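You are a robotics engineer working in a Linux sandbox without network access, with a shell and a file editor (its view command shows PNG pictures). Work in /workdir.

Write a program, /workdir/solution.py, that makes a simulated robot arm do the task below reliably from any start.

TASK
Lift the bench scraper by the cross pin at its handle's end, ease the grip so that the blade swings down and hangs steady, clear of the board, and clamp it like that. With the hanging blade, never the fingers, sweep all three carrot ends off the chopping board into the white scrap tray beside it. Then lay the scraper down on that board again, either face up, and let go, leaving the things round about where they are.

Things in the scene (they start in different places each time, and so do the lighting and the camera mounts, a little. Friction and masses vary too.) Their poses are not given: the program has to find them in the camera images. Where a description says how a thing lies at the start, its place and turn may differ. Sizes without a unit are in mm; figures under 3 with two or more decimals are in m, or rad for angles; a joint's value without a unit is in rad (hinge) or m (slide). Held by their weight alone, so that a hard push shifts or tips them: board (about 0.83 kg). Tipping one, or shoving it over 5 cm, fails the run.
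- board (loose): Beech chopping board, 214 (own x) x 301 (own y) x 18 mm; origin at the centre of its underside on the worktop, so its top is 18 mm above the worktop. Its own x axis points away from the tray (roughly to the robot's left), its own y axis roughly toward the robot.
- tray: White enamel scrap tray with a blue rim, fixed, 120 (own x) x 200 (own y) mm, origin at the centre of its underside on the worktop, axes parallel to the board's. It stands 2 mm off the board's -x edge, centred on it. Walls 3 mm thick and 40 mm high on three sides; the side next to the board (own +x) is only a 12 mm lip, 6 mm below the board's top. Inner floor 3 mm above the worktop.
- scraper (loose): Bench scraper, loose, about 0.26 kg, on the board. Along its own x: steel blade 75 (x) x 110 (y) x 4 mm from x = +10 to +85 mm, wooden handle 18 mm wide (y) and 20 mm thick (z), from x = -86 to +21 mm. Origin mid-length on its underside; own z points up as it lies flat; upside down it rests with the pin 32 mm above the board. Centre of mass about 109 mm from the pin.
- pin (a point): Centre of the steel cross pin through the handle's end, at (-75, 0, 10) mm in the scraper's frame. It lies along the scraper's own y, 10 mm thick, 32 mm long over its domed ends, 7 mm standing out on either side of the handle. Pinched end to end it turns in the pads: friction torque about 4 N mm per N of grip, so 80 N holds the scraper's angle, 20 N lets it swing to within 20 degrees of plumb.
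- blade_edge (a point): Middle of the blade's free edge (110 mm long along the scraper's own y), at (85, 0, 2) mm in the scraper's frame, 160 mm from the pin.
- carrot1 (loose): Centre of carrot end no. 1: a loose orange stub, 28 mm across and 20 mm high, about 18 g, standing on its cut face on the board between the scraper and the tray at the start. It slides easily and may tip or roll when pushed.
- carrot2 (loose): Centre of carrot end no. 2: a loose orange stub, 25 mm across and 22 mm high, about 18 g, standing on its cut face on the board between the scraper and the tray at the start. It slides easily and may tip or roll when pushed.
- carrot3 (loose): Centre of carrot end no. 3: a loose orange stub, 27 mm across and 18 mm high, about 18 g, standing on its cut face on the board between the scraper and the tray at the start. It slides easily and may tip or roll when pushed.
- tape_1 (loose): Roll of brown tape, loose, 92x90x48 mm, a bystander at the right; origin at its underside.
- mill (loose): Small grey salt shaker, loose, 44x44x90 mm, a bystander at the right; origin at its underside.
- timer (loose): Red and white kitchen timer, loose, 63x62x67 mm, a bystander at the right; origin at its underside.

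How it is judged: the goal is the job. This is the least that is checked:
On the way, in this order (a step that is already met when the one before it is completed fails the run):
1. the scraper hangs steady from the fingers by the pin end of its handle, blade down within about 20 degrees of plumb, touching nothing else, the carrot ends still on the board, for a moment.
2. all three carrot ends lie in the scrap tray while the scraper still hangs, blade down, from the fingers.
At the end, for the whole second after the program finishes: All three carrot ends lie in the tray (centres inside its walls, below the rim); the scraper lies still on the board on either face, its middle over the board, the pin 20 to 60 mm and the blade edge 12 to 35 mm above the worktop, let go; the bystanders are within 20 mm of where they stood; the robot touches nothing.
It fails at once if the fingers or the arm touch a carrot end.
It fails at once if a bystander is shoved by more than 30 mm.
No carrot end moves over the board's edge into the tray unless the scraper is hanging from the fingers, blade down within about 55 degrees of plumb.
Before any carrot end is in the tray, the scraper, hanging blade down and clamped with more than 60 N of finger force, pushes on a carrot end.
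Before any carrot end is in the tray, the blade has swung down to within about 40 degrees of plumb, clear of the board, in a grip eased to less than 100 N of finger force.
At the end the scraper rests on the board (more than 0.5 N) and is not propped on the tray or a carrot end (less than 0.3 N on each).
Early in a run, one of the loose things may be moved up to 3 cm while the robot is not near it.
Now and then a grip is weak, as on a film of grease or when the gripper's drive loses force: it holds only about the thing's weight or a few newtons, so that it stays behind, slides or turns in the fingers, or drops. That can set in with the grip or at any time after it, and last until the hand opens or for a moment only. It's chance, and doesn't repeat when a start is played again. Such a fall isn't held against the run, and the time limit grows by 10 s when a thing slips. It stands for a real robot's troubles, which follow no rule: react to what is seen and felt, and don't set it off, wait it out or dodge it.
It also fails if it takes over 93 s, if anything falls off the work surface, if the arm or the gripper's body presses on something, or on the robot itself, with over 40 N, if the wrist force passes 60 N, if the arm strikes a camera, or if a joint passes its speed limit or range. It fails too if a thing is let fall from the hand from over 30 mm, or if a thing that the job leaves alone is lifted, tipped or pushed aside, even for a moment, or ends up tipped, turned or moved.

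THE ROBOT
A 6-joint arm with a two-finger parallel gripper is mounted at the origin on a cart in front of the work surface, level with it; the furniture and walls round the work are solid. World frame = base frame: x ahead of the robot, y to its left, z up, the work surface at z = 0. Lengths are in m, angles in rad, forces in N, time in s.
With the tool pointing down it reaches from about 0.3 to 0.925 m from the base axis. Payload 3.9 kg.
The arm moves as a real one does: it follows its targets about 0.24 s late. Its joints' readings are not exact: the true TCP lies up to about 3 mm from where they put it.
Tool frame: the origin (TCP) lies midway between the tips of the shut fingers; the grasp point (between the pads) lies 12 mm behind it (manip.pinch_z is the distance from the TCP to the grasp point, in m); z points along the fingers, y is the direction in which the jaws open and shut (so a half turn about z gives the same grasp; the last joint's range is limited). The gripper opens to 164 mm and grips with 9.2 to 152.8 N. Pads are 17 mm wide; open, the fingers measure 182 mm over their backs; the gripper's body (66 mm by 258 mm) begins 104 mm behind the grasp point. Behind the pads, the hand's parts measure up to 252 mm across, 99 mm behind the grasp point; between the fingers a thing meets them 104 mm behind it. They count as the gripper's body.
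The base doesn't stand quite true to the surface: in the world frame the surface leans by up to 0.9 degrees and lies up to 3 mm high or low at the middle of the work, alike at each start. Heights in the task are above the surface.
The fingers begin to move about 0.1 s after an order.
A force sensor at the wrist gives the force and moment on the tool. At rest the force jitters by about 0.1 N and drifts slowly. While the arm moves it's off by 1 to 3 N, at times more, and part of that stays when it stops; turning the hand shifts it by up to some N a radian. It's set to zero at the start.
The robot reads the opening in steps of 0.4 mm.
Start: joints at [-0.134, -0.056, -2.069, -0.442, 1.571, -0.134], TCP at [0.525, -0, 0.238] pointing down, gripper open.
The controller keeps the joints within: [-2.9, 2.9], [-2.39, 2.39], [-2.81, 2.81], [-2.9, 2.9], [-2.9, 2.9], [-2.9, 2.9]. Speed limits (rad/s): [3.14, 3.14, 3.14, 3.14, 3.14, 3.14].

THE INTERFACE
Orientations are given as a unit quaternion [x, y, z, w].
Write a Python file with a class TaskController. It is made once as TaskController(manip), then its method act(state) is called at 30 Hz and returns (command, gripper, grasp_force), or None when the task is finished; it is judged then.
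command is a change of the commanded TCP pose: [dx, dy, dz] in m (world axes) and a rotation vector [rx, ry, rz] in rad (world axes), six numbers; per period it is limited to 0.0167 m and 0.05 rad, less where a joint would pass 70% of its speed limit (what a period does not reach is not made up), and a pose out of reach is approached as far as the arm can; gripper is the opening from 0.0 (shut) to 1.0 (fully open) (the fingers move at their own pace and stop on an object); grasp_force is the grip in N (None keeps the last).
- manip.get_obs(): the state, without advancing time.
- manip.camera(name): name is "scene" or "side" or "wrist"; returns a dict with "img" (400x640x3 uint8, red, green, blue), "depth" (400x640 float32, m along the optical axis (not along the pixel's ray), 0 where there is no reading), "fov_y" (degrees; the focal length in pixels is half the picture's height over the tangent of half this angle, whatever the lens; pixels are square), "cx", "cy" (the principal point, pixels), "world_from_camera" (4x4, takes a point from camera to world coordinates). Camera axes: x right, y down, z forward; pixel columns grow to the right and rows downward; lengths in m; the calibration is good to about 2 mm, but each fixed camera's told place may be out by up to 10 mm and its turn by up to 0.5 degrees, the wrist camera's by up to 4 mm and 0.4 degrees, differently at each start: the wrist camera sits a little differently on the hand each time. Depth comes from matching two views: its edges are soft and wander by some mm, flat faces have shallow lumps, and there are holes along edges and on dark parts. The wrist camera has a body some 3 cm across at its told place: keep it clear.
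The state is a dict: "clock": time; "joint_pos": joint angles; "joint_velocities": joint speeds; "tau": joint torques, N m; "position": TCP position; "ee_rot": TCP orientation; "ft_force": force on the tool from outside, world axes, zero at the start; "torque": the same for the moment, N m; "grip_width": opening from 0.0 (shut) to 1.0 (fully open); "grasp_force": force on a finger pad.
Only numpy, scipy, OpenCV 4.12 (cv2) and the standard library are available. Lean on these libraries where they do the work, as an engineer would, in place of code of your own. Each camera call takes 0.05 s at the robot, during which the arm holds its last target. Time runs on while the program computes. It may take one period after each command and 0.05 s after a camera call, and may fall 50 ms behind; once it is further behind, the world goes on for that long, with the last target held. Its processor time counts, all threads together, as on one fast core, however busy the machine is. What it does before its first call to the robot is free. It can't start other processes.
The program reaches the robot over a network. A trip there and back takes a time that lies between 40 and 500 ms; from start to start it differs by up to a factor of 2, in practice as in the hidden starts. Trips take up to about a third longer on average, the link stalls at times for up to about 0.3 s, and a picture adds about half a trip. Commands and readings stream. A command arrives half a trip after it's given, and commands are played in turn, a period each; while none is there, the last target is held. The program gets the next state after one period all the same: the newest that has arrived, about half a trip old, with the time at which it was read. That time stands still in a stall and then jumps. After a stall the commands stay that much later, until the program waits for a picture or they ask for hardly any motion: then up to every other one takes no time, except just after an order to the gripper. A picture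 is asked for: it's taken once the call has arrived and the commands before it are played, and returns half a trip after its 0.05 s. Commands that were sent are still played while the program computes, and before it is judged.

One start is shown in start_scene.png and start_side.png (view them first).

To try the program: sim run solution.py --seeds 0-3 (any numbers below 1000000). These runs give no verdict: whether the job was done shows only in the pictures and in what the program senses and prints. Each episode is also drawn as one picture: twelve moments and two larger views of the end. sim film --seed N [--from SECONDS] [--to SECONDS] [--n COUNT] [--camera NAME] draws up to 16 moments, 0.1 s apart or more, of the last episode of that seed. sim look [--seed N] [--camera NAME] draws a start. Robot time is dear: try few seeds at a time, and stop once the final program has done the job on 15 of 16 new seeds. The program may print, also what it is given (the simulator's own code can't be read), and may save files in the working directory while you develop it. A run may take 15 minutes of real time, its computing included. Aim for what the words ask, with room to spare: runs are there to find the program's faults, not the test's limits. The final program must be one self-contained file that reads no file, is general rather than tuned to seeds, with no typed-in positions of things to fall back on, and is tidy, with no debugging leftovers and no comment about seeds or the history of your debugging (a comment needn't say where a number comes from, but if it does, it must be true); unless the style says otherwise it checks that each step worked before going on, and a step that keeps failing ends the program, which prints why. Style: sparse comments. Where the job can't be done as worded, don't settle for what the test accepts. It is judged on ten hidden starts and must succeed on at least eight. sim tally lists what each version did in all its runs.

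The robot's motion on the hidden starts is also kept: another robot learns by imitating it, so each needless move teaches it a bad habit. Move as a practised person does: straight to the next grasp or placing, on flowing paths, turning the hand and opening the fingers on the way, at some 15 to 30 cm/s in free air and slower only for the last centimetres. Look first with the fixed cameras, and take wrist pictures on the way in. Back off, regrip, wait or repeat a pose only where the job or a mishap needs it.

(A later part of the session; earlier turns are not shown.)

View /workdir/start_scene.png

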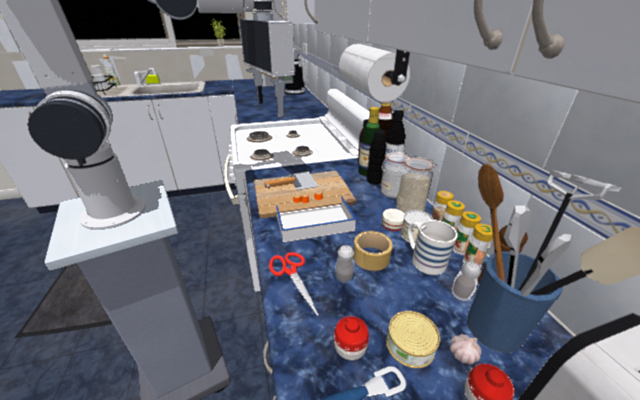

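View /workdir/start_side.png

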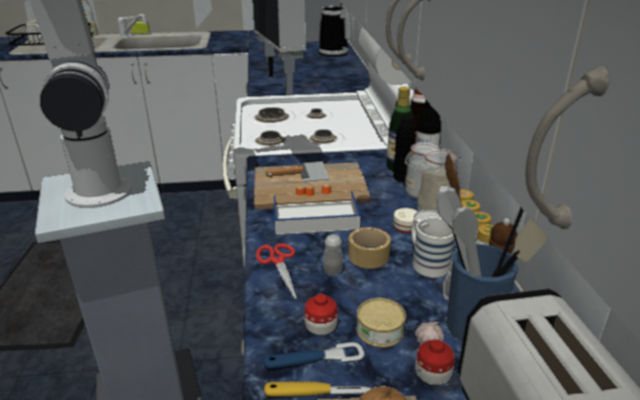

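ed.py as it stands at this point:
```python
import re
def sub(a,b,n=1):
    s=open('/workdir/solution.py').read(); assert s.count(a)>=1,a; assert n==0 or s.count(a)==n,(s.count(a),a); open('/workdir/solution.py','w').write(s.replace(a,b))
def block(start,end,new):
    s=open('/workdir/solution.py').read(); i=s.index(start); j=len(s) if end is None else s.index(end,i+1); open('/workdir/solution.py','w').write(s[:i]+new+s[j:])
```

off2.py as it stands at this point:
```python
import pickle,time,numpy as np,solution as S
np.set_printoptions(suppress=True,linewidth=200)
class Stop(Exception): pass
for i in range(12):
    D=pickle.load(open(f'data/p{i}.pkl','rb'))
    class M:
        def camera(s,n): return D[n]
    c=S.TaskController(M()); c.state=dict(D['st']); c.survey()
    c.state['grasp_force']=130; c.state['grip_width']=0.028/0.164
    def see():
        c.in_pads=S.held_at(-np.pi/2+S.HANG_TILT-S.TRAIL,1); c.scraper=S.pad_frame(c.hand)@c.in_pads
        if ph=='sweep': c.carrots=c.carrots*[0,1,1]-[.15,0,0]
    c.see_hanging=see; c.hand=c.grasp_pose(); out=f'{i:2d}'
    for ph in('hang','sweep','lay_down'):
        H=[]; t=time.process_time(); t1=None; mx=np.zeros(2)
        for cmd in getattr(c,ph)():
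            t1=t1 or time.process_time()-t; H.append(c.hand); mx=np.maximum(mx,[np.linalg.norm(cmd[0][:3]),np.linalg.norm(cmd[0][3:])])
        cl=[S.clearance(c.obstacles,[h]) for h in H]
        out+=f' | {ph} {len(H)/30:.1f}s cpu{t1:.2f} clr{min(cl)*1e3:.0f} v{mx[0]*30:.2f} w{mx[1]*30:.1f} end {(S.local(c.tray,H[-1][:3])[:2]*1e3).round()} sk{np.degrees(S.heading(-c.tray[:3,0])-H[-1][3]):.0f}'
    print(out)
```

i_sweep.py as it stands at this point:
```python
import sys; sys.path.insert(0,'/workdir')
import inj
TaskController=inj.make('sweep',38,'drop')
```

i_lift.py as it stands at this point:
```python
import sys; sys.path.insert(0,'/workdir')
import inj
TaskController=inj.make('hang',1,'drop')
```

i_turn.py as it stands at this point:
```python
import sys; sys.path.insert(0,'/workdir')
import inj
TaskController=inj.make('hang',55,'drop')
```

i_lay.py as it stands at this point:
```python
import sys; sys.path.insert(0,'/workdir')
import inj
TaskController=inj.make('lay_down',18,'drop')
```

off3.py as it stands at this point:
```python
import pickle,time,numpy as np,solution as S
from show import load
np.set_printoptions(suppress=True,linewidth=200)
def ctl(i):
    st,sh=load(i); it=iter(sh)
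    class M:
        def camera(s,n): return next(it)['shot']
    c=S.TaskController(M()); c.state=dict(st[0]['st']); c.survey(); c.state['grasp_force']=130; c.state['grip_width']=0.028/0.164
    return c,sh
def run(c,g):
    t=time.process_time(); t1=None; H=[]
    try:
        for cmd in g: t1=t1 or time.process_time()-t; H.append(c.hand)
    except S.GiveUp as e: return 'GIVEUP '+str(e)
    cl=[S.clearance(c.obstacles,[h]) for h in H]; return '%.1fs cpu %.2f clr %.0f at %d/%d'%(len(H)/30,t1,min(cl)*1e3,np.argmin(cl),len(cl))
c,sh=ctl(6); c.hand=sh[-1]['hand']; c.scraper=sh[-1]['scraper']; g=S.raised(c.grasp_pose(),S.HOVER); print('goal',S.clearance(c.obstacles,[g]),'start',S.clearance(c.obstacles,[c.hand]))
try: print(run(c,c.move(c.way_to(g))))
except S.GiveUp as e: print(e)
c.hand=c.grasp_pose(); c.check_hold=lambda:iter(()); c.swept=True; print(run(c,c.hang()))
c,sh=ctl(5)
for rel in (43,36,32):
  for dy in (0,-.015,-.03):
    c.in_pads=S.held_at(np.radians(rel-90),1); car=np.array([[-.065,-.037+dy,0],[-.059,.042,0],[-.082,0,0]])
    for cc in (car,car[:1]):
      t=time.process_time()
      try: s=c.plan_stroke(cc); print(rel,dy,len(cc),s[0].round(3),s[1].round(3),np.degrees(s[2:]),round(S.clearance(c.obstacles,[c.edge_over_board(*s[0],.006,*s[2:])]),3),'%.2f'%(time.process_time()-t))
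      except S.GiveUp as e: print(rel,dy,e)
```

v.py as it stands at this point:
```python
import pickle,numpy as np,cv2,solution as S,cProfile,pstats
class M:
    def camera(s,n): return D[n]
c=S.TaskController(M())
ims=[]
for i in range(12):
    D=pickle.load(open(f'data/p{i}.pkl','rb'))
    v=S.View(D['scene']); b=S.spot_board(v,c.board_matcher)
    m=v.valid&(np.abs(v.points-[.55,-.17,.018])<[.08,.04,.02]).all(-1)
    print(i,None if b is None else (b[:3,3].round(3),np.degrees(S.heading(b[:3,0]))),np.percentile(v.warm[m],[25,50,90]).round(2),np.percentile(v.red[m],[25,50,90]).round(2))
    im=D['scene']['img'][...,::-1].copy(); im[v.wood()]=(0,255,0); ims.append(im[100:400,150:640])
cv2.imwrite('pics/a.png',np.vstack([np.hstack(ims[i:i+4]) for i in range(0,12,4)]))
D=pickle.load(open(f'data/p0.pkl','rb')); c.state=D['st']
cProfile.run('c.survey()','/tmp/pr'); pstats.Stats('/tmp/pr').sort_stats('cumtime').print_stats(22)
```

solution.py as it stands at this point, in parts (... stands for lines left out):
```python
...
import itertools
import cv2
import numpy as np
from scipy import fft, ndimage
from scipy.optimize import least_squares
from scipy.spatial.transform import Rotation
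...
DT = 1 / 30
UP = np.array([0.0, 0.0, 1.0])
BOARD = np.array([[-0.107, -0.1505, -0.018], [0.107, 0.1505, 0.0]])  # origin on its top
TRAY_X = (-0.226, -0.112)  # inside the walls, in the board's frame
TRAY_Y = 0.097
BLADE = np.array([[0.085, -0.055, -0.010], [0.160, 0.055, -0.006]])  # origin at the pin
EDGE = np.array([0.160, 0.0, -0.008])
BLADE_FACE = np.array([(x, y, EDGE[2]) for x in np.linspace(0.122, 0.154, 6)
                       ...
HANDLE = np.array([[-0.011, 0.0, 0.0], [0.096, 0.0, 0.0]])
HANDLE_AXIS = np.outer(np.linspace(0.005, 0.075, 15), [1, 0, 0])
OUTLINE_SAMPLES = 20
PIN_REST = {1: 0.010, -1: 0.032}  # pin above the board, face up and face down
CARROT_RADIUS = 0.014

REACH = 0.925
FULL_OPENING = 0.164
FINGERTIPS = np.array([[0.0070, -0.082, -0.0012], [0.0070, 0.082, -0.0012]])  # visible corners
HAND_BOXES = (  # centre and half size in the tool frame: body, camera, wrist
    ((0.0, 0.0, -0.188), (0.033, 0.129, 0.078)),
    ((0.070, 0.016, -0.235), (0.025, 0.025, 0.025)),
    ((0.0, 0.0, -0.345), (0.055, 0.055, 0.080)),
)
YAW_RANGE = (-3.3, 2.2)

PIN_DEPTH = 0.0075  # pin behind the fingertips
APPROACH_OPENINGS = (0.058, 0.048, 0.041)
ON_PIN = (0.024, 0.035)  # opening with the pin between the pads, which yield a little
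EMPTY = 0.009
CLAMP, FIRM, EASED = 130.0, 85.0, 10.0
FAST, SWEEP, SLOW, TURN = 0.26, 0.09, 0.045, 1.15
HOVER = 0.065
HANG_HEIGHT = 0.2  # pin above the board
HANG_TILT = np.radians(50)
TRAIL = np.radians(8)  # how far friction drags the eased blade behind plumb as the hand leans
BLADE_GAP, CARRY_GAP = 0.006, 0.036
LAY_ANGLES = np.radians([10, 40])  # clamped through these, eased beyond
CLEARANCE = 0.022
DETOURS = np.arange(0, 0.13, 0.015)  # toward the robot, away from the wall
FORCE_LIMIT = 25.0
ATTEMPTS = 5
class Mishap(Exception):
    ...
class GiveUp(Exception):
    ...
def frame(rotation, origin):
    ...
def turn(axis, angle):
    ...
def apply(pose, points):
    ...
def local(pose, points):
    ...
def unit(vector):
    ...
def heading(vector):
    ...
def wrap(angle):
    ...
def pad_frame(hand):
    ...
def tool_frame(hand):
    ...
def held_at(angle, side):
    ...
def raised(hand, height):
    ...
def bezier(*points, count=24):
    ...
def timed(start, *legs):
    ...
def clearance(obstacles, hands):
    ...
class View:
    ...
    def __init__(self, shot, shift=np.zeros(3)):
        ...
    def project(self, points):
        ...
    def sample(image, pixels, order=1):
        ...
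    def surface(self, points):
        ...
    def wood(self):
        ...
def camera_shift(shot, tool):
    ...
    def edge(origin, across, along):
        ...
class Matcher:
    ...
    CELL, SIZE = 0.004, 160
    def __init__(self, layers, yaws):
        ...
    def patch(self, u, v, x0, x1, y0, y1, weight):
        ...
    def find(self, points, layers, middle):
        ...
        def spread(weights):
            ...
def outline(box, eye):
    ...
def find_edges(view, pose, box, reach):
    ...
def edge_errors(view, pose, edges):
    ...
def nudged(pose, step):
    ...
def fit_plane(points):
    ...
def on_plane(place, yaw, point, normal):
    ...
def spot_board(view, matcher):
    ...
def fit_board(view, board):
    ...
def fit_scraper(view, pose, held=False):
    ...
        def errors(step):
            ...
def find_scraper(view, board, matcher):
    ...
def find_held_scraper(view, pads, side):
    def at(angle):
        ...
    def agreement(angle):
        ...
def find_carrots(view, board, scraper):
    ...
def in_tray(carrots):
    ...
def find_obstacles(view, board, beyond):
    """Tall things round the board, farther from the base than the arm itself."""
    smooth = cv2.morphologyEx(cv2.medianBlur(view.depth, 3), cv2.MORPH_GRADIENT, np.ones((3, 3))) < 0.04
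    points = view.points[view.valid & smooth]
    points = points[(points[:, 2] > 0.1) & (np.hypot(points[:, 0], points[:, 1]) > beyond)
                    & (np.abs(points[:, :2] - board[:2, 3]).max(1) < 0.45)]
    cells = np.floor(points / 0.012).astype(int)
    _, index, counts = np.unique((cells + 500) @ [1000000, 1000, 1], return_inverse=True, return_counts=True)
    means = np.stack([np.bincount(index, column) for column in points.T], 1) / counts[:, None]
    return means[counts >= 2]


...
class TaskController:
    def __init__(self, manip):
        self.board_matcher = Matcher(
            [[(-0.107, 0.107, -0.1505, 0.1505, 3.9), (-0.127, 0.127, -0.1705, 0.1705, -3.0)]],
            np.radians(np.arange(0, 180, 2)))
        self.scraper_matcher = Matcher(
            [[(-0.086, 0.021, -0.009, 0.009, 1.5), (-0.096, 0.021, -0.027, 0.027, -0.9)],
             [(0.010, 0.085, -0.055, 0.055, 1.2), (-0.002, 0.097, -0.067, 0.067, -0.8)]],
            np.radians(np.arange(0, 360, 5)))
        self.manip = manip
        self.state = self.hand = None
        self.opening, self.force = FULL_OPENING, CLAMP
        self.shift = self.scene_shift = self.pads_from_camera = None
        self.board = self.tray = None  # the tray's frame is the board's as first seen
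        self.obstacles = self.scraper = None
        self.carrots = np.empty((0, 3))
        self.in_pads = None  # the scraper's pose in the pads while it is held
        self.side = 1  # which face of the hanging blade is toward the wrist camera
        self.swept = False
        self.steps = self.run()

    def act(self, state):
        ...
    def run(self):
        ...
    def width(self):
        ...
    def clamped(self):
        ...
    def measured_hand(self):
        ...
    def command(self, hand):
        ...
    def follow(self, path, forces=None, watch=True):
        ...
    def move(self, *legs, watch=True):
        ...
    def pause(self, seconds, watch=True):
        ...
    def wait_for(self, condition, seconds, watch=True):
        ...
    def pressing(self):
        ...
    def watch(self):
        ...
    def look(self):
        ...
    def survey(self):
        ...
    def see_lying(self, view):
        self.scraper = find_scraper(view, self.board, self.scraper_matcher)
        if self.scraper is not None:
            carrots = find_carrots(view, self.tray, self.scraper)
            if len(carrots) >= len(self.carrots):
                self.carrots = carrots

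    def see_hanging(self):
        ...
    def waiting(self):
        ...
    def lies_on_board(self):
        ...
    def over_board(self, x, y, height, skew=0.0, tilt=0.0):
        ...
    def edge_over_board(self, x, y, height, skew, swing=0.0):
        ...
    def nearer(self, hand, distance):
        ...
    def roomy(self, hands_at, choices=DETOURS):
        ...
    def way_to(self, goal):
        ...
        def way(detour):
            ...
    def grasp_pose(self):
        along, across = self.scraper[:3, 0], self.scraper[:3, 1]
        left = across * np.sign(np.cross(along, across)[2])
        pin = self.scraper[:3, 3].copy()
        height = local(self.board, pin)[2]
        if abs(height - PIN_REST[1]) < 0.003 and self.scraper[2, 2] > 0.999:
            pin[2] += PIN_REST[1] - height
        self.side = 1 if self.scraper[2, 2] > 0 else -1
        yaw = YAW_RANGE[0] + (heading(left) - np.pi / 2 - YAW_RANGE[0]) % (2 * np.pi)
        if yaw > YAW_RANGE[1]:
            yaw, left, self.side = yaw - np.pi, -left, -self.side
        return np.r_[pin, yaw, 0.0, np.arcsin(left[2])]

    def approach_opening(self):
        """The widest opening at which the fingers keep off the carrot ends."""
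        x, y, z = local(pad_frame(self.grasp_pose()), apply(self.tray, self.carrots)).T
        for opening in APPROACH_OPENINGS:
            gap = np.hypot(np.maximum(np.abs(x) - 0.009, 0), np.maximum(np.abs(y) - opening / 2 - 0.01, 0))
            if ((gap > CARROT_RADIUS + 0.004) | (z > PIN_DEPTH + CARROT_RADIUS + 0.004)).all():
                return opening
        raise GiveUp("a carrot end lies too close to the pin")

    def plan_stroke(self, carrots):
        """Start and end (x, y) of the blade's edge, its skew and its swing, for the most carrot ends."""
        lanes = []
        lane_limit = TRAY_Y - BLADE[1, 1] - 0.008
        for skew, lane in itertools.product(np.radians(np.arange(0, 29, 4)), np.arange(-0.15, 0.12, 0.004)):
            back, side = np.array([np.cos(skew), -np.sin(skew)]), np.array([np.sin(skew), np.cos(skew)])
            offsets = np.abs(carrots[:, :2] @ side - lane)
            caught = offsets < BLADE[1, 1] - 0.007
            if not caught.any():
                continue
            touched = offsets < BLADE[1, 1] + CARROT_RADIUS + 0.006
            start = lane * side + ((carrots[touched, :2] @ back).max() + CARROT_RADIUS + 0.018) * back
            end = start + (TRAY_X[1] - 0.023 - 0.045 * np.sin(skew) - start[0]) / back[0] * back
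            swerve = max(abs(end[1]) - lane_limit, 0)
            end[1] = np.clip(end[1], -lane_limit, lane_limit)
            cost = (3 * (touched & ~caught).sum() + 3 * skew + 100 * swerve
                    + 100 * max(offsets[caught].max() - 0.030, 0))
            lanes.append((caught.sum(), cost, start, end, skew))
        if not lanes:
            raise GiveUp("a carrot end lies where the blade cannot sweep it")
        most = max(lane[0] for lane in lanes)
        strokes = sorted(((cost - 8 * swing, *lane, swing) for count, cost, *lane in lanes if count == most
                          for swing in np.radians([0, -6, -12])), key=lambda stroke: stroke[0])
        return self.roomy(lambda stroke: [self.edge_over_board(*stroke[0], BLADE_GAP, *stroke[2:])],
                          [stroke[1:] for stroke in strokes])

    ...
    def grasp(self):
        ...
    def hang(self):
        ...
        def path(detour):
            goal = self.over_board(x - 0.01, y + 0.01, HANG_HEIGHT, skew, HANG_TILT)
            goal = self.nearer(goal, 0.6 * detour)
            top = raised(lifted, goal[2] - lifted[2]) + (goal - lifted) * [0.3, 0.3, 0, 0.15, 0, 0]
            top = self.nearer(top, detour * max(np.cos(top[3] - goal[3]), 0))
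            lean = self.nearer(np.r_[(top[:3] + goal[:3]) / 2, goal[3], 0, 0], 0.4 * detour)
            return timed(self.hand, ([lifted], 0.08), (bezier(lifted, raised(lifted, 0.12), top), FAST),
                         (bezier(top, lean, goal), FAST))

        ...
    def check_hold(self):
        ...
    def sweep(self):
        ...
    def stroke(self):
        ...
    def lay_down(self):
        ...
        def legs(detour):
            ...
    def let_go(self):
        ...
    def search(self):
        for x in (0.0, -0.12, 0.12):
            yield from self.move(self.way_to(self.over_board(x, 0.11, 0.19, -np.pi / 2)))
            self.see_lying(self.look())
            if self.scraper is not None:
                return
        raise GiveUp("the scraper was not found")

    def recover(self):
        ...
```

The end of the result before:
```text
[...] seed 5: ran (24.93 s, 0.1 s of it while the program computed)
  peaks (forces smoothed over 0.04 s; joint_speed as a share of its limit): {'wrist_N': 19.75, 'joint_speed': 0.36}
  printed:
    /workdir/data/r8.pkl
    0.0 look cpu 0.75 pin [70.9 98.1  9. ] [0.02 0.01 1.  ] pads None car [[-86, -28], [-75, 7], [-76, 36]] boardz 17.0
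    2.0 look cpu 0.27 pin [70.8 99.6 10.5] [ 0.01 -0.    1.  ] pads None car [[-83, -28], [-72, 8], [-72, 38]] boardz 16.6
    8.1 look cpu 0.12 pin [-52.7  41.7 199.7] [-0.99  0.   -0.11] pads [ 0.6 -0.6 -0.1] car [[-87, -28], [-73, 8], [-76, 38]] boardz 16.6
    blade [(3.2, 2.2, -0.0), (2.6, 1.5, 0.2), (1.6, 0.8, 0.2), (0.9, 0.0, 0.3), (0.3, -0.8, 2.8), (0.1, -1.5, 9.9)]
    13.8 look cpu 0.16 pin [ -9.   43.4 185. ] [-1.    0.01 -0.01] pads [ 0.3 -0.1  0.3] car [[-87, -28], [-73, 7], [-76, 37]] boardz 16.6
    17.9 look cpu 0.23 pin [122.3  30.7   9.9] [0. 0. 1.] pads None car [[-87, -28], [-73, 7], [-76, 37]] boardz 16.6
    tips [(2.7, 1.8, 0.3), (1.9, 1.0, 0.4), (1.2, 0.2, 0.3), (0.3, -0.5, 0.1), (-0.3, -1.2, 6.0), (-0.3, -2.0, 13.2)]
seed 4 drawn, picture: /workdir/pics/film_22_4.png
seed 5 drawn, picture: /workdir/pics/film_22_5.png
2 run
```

```bash
cd /workdir; cat > v.py <<'E'
exec(open('off3.py').read().split("c,sh=ctl(6)")[0])
import cv2
ims=[]
for i in (6,3,5,2):
    c,sh=ctl(i); p=S.local(c.tray,c.obstacles); I=np.zeros((700,900,3),np.uint8)
    for q in p[np.argsort(p[:,2])]:
        col=cv2.applyColorMap(np.uint8([[np.clip((q[2]-.08)/.45*255,0,255)]]),cv2.COLORMAP_TURBO)[0,0].tolist()
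        cv2.circle(I,(int(400-q[0]*1000),int(450+q[1]*1000)),3,col,-1)
    cv2.rectangle(I,(293,300),(507,600),(255,255,255));cv2.rectangle(I,(509,350),(629,550),(255,255,255)); ims.append(I)
    if i==6:
        c.scraper=sh[-1]['scraper']; g=S.raised(c.grasp_pose(),S.HOVER); print(g)
        d=np.array([S.clearance(o[None],[g]) for o in c.obstacles]); k=np.argsort(d)[:6]; print(d[k],p[k])
cv2.imwrite('pics/a.png',np.vstack([np.hstack(ims[:2]),np.hstack(ims[2:])]))
E
python3 v.py
```

View /workdir/pics/a.png

```text
[ 0.46811419 -0.32097667  0.11352223  0.9948135   0.          0.13697992]
[0.         0.00101217 0.00228555 0.00267531 0.00285789 0.00355934] [[-0.22235196 -0.07343604  0.49128342]
 [-0.22364482 -0.07345449  0.50319451]
 [-0.22461282 -0.07421299  0.48104756]
 [-0.22064642 -0.07539863  0.47636991]
 [-0.23597596 -0.07311111  0.50362077]
 [-0.23619518 -0.07272225  0.4906893 ]]
```

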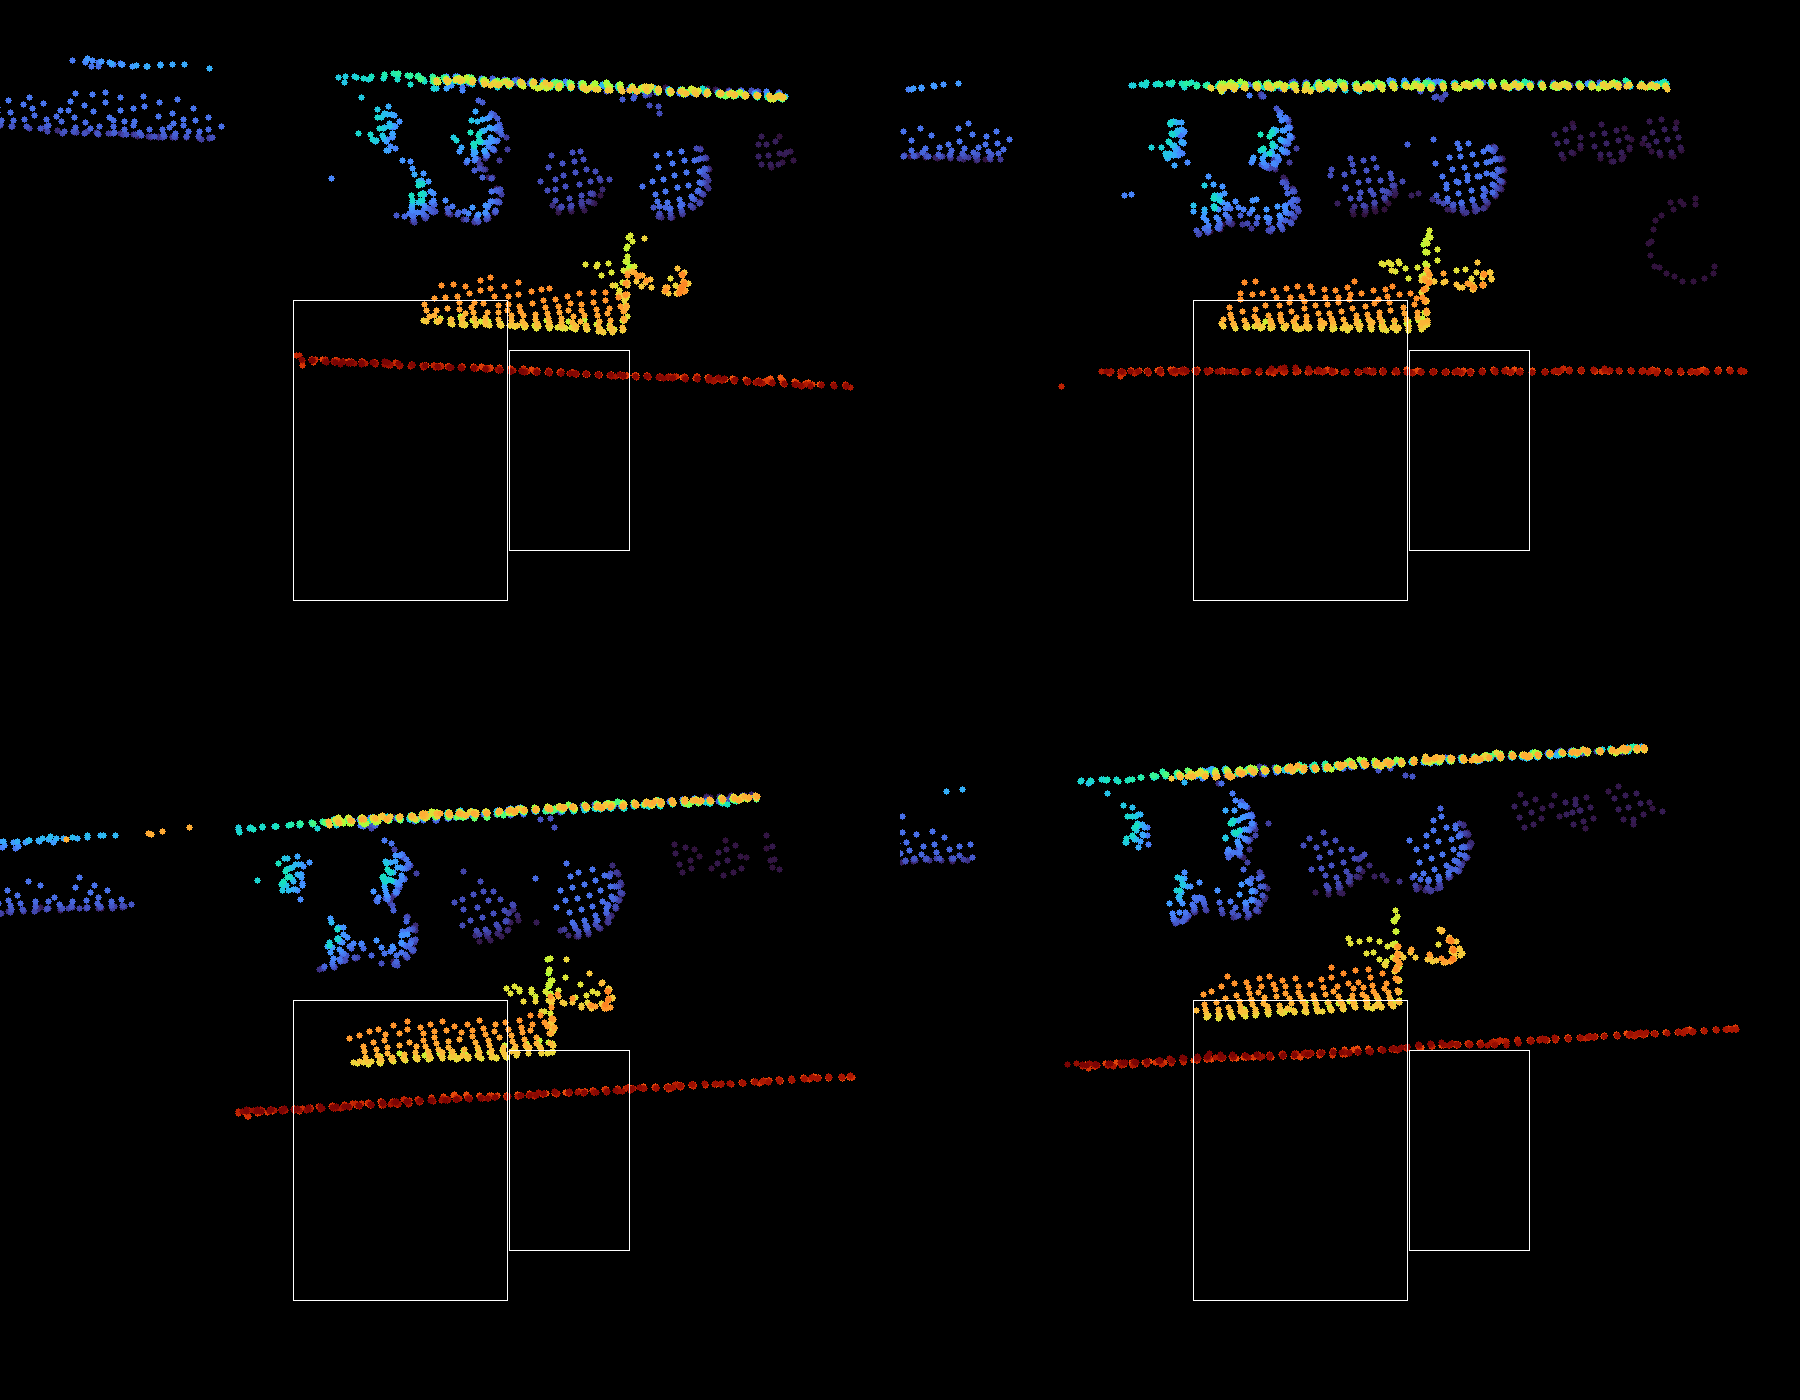

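```bash
cd /workdir; cat > e5.py <<'E'
from ed import *
sub("(0.055, 0.055, 0.080)","(0.047, 0.047, 0.080)")
sub("np.arcsin(left[2])]","np.clip(left[2], -0.05, 0.05)]")
sub("max(np.cos(top[3] - goal[3]), 0)","abs(np.cos(top[3] - goal[3]))")
sub("""                    & (np.abs(points[:, :2] - board[:2, 3]).max(1) < 0.45)]
""","""                    & (np.abs(local(board, points)[:, :2]) < [0.55, 0.28]).all(1)]
    points = np.r_[points, points + 0.03 * board[:3, 0]]  # their far ends are hidden
""")
block("    def approach_opening(","    def plan_stroke(",'''    def approach_opening(self):
        """The widest opening at which the fingers keep off the carrot ends and have a free way down."""
        pads = pad_frame(self.grasp_pose())
        carrots, cloud = local(pads, apply(self.tray, self.carrots)), local(pads, self.cloud)
        carrots = carrots[carrots[:, 2] < PIN_DEPTH + CARROT_RADIUS + 0.004]
        in_way = np.abs(cloud[(np.abs(cloud[:, 0]) < 0.011) & (cloud[:, 2] < PIN_DEPTH - 0.004), 1])
        blocked = {}
        for opening in APPROACH_OPENINGS:
            gaps = np.maximum(np.abs(carrots[:, :2]) - [0.009, opening / 2 + 0.01], 0)
            if (np.linalg.norm(gaps, axis=1) > CARROT_RADIUS + 0.004).all():
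                blocked[opening] = max((np.abs(in_way - opening / 2 - 0.005) < 0.007).sum(), 10)
        if not blocked:
            raise GiveUp("a carrot end lies too close to the pin")
        return min(blocked, key=blocked.get)

''')
sub("self.obstacles = self.scraper = None","self.obstacles = self.scraper = self.cloud = None")
sub("""        if self.scraper is not None:
            carrots = find_carrots""","""        if self.scraper is not None:
            self.cloud = view.points[view.valid & (np.abs(view.points[..., 0] - self.scraper[0, 3]) < 0.06)]
            carrots = find_carrots""")
E
python3 e5.py; python3 off3.py | head -4; python3 off2.py | cut -c1-190; sim run i_sweep.py --seeds 8-9; sim run i_lift.py --seeds 10; sim run i_turn.py --seeds 11; sim run i_lay.py --seeds 12
```

```text
goal 0.03653116566340112 start 0.05028077641270556
3.3s cpu 0.00 clr 21 at 39/100
5.1s cpu 0.14 clr 35 at 85/152
43 0 3 [-0.03  0.  ] [-0.138  0.008] [ 4. -6.] 0.027 0.06
 0 | hang 4.1s cpu0.07 clr23 v0.26 w1.1 end [-38.  29.] sk0 | sweep 2.5s cpu0.04 clr38 v0.15 w0.6 end [-103.    2.] sk0 | lay_down 2.5s cpu0.02 clr24 v0.18 w1.1 end [90. 17.] sk0
 1 | hang 4.0s cpu0.10 clr23 v0.26 w1.1 end [-32.  37.] sk16 | sweep 2.9s cpu0.05 clr21 v0.15 w0.4 end [-115.   30.] sk16 | lay_down 2.6s cpu0.02 clr36 v0.18 w1.1 end [90. 45.] sk0
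 2 | hang 4.2s cpu0.10 clr28 v0.26 w1.2 end [-38.  29.] sk24 | sweep 3.0s cpu0.05 clr27 v0.15 w0.4 end [-121.   34.] sk24 | lay_down 2.6s cpu0.01 clr23 v0.18 w1.1 end [90. 30.] sk0
 3 | hang 3.8s cpu0.07 clr30 v0.26 w1.1 end [-36.  37.] sk0 | sweep 2.6s cpu0.03 clr35 v0.15 w0.5 end [-104.    2.] sk0 | lay_down 2.5s cpu0.02 clr29 v0.18 w1.1 end [90. 32.] sk0
 4 | hang 3.8s cpu0.09 clr23 v0.26 w1.1 end [-35.  38.] sk0 | sweep 2.6s cpu0.03 clr27 v0.15 w0.5 end [-104.    2.] sk0 | lay_down 2.5s cpu0.02 clr28 v0.18 w1.1 end [90. 32.] sk0
 5 | hang 3.8s cpu0.09 clr31 v0.26 w1.1 end [-54.  41.] sk0 | sweep 2.4s cpu0.03 clr39 v0.15 w0.5 end [-104.    6.] sk0 | lay_down 2.5s cpu0.02 clr24 v0.18 w1.1 end [90. 21.] sk0
 6 | hang 4.0s cpu0.11 clr23 v0.26 w1.1 end [-39.  54.] sk4 | sweep 2.7s cpu0.03 clr16 v0.15 w0.4 end [-106.    8.] sk4 | lay_down 2.6s cpu0.02 clr27 v0.18 w1.1 end [90. 38.] sk0
 7 | hang 4.1s cpu0.17 clr24 v0.26 w1.2 end [-38.  81.] sk4 | sweep 2.9s cpu0.04 clr9 v0.15 w0.1 end [-124.    9.] sk4 | lay_down 2.7s cpu0.03 clr18 v0.18 w1.1 end [90. 69.] sk0
 8 | hang 4.1s cpu0.13 clr24 v0.26 w1.1 end [-33.  53.] sk12 | sweep 2.9s cpu0.03 clr25 v0.15 w0.3 end [-112.   18.] sk12 | lay_down 2.6s cpu0.02 clr27 v0.18 w1.1 end [90. 33.] sk0
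 9 | hang 4.1s cpu0.13 clr29 v0.26 w1.2 end [-54.  50.] sk20 | sweep 2.8s cpu0.03 clr28 v0.15 w0.3 end [-119.   30.] sk20 | lay_down 2.6s cpu0.02 clr31 v0.18 w1.1 end [90. 45.] sk0
10 | hang 3.9s cpu0.08 clr23 v0.26 w1.1 end [-36.  27.] sk0 | sweep 2.5s cpu0.03 clr27 v0.15 w0.6 end [-104.    2.] sk0 | lay_down 2.5s cpu0.01 clr23 v0.18 w1.1 end [90. 16.] sk0
11 | hang 3.8s cpu0.07 clr28 v0.26 w1.1 end [-37.  37.] sk0 | sweep 2.6s cpu0.03 clr23 v0.15 w0.5 end [-105.    2.] sk0 | lay_down 2.5s cpu0.02 clr23 v0.18 w1.1 end [90. 32.] sk0
seed 8: ran (32.02 s, 0.11 s of it while the program computed)
  peaks (forces smoothed over 0.04 s; joint_speed as a share of its limit): {'wrist_N': 6.06, 'joint_speed': 0.41}
  printed:
    /workdir/data/r11.pkl
    0.0 look cpu 0.57 pin [ 73.5 101.3   9.9] [ 0.01 -0.01  1.  ] pads None car [[-85, -35], [-82, 38], [-83, -3]] boardz 15.2
    1.9 look cpu 0.45 pin [ 73.3 102.1  10.3] [ 0.01 -0.01  1.  ] pads None car [[-82, -34], [-79, 38], [-79, -3]] boardz 15.3
    8.1 look cpu 0.13 pin [-52.3  40.3 201.1] [-1.    0.01 -0.09] pads [-1.5 -0.3  0.5] car [[-84, -36], [-78, 38], [-80, -4]] boardz 15.3
    9.9 INJECT drop sweep/stroke
    11.0 s: the scraper slipped out of the fingers
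    12.2 look cpu 0.28 pin [-246.4   28.2   33.7] [-0.23  0.01 -0.97] pads None car [[-84, -36], [-78, 38], [-80, -4]] boardz 15.3
    16.2 look cpu 0.20 pin [-245.8   27.9   37.5] [-0.26  0.02 -0.97] pads None car [[-84, -36], [-78, 38], [-80, -4]] boardz 13.7
    23.6 look cpu 0.13 pin [-50.9  48.9 201.8] [-0.97 -0.02  0.22] pads [-1.7 -0.3 -0.2] car [[-135, -26], [-123, 17], [-116, 46]] boardz 13.7
    26.1 look cpu 0.15 pin [-90.9  33.4 193.9] [-1.   -0.01  0.03] pads [-2.  -0.6 -0.1] car [[-133, -24], [-132, 49], [-128, 20]] boardz 13.7
    finished: 3 carrot ends seen in the tray, the scraper lies on the board
    30.1 look cpu 0.27 pin [85.6 43.9 33.6] [-0.23 -0.   -0.97] pads None car [[-133, -24], [-132, 49], [-128, 20]] boardz 13.7
seed 9: ran (26.49 s, 0.23 s of it while the program computed)
  peaks (forces smoothed over 0.04 s; joint_speed as a share of its limit): {'wrist_N': 6.4, 'joint_speed': 0.49}
  printed:
    /workdir/data/r10.pkl
    0.0 look cpu 0.68 pin [ 65.7 131.8   8.7] [ 0.02 -0.01  1.  ] pads None car [[-69, 37], [-76, -34], [-57, 4]] boardz 16.7
    2.0 look cpu 0.32 pin [ 65.2 132.7  10.7] [ 0.01 -0.01  1.  ] pads None car [[-74, -31], [-65, 39], [-54, 6]] boardz 17.0
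    7.9 look cpu 0.13 pin [-32.8  26.7 201. ] [-0.99  0.01 -0.11] pads [-1.6 -0.3  0.6] car [[-77, -33], [-71, 39], [-59, 5]] boardz 17.0
    9.7 INJECT drop sweep/stroke
    10.7 s: the scraper slipped out of the fingers
    11.9 look cpu 0.11 pin None None pads None car [[-77, -33], [-71, 39], [-59, 5]] boardz 17.0
    14.3 look cpu 0.29 pin [-228.5   13.4   32.9] [-0.16 -0.06 -0.99] pads None car [[-77, -33], [-71, 39], [-59, 5]] boardz 17.0
    16.4 look cpu 0.11 pin None None pads None car [[-77, -33], [-71, 39], [-59, 5]] boardz 16.0
    18.4 look cpu 0.22 pin [-226.7   13.7   35.5] [-0.16 -0.06 -0.99] pads None car [[-77, -33], [-71, 39], [-59, 5]] boardz 16.0
    20.5 look cpu 0.11 pin None None pads None car [[-77, -33], [-71, 39], [-59, 5]] boardz 16.0
    22.5 look cpu 0.25 pin [-226.8   13.7   35.1] [-0.16 -0.06 -0.99] pads None car [[-77, -33], [-71, 39], [-59, 5]] boardz 16.0
    giving up: the scraper cannot be made out from close by
    24.6 look cpu 0.11 pin None None pads None car [[-77, -33], [-71, 39], [-59, 5]] boardz 16.0
seed 8 drawn, picture: /workdir/pics/film_24_8.png
seed 9 drawn, picture: /workdir/pics/film_24_9.png
2 run
seed 10: ran (21.45 s, 0.09 s of it while the program computed)
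  peaks (forces smoothed over 0.04 s; joint_speed as a share of its limit): {'wrist_N': 6.32, 'joint_speed': 0.33}
  printed:
    /workdir/data/r12.pkl
    0.0 look cpu 0.69 pin [45.1 93.3  9.6] [0.01 0.   1.  ] pads None car [[-73, 1], [-69, 31], [-61, -31]] boardz 16.8
    1.6 look cpu 0.28 pin [46.3 98.4 10.4] [ 0.   -0.01  1.  ] pads None car [[-72, 0], [-68, 31], [-60, -31]] boardz 16.5
    3.5 INJECT drop hang/follow
    4.5 s: the scraper slipped out of the fingers
    5.5 look cpu 0.26 pin [46.9 98.2 10.7] [ 0.01 -0.    1.  ] pads None car [[-72, 0], [-67, 31], [-60, -28]] boardz 16.5
    6.7 look cpu 0.31 pin [ 46.6 113.4  10.3] [ 0.   -0.01  1.  ] pads None car [[-72, -1], [-68, 31], [-59, -30]] boardz 16.6
    12.7 look cpu 0.18 pin [-31.6  79.2 200.6] [-0.99 -0.   -0.12] pads [-0.9 -0.3  0.6] car [[-76, 0], [-69, 31], [-64, -32]] boardz 16.6
    15.8 look cpu 0.18 pin [-114.2   31.   192.6] [-1.    0.01 -0.03] pads [ 0.8 -0.3  0.4] car [[-135, 38], [-138, 8], [-139, -22]] boardz 16.6
    finished: 3 carrot ends seen in the tray, the scraper lies on the board
    19.8 look cpu 0.25 pin [90.8 60.1  9.7] [0.   0.01 1.  ] pads None car [[-135, 38], [-138, 8], [-139, -22]] boardz 16.6
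seed 10 drawn, picture: /workdir/pics/film_25_10.png
1 run
seed 11: ran (23.71 s, 0.06 s of it while the program computed)
  peaks (forces smoothed over 0.04 s; joint_speed as a share of its limit): {'wrist_N': 6.18, 'joint_speed': 0.46}
  printed:
    /workdir/data/r13.pkl
    0.0 look cpu 0.61 pin [ 69.7 129.4   9.6] [ 0.02 -0.01  1.  ] pads None car [[-67, 37], [-68, -2], [-58, -33]] boardz 16.0
    1.8 look cpu 0.33 pin [ 69.2 129.8  10.6] [ 0.01 -0.01  1.  ] pads None car [[-65, -1], [-63, 38], [-54, -31]] boardz 15.2
    5.7 INJECT drop hang/follow
    6.7 s: the scraper slipped out of the fingers
    7.9 look cpu 0.28 pin [114.7 107.   11.3] [-0.  0.  1.] pads None car [[-65, -1], [-66, 38], [-56, -31]] boardz 15.2
    9.5 look cpu 0.29 pin [114.3 104.1  10.3] [ 0. -0.  1.] pads None car [[-63, -1], [-54, -31], [-61, 39]] boardz 14.5
    14.7 look cpu 0.18 pin [-34.   33.  199.4] [-0.99  0.    0.17] pads [ 0.2 -0.3  0.7] car [[-64, 0], [-66, 38], [-56, -31]] boardz 14.5
    17.8 look cpu 0.21 pin [-108.     1.5  194.4] [-1.    0.    0.04] pads [-3.  -0.6  2.2] car [[-139, -1], [-138, 38], [-137, -31]] boardz 14.5
    finished: 3 carrot ends seen in the tray, the scraper lies on the board
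    21.9 look cpu 0.22 pin [87.5 29.6 10.5] [ 0. -0.  1.] pads None car [[-139, -1], [-138, 38], [-137, -31]] boardz 14.5
seed 11 drawn, picture: /workdir/pics/film_26_11.png
1 run
seed 12: ran (15.72 s, 0.12 s of it while the program computed)
  peaks (forces smoothed over 0.04 s; joint_speed as a share of its limit): {'wrist_N': 6.62, 'joint_speed': 0.35}
  printed:
    /workdir/data/r14.pkl
    0.0 look cpu 0.64 pin [74.9 90.   9. ] [ 0.02 -0.    1.  ] pads None car [[-85, -3], [-58, -31], [-73, 41]] boardz 17.8
    1.7 look cpu 0.25 pin [73.8 93.2 10.1] [ 0.01 -0.    1.  ] pads None car [[-84, -3], [-56, -29], [-71, 41]] boardz 17.3
    7.4 look cpu 0.18 pin [-35.5  52.7 199.3] [-1.    0.   -0.09] pads [ 1.  -0.1  0.2] car [[-61, -31], [-86, -4], [-75, 42]] boardz 17.3
    10.3 look cpu 0.19 pin [-107.3    7.4  193.5] [-1.    0.01 -0.01] pads [ 0.8 -0.3  0.5] car [[-132, -32], [-133, -4], [-128, 41]] boardz 17.3
    11.2 INJECT drop lay_down/follow
    12.2 s: the scraper slipped out of the fingers
    finished: 3 carrot ends seen in the tray, the scraper lies on the board
    14.0 look cpu 0.23 pin [94.2 44.3  9.8] [0.   0.01 1.  ] pads None car [[-132, -32], [-133, -4], [-128, 41]] boardz 17.3
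seed 12 drawn, picture: /workdir/pics/film_27_12.png
1 run
```

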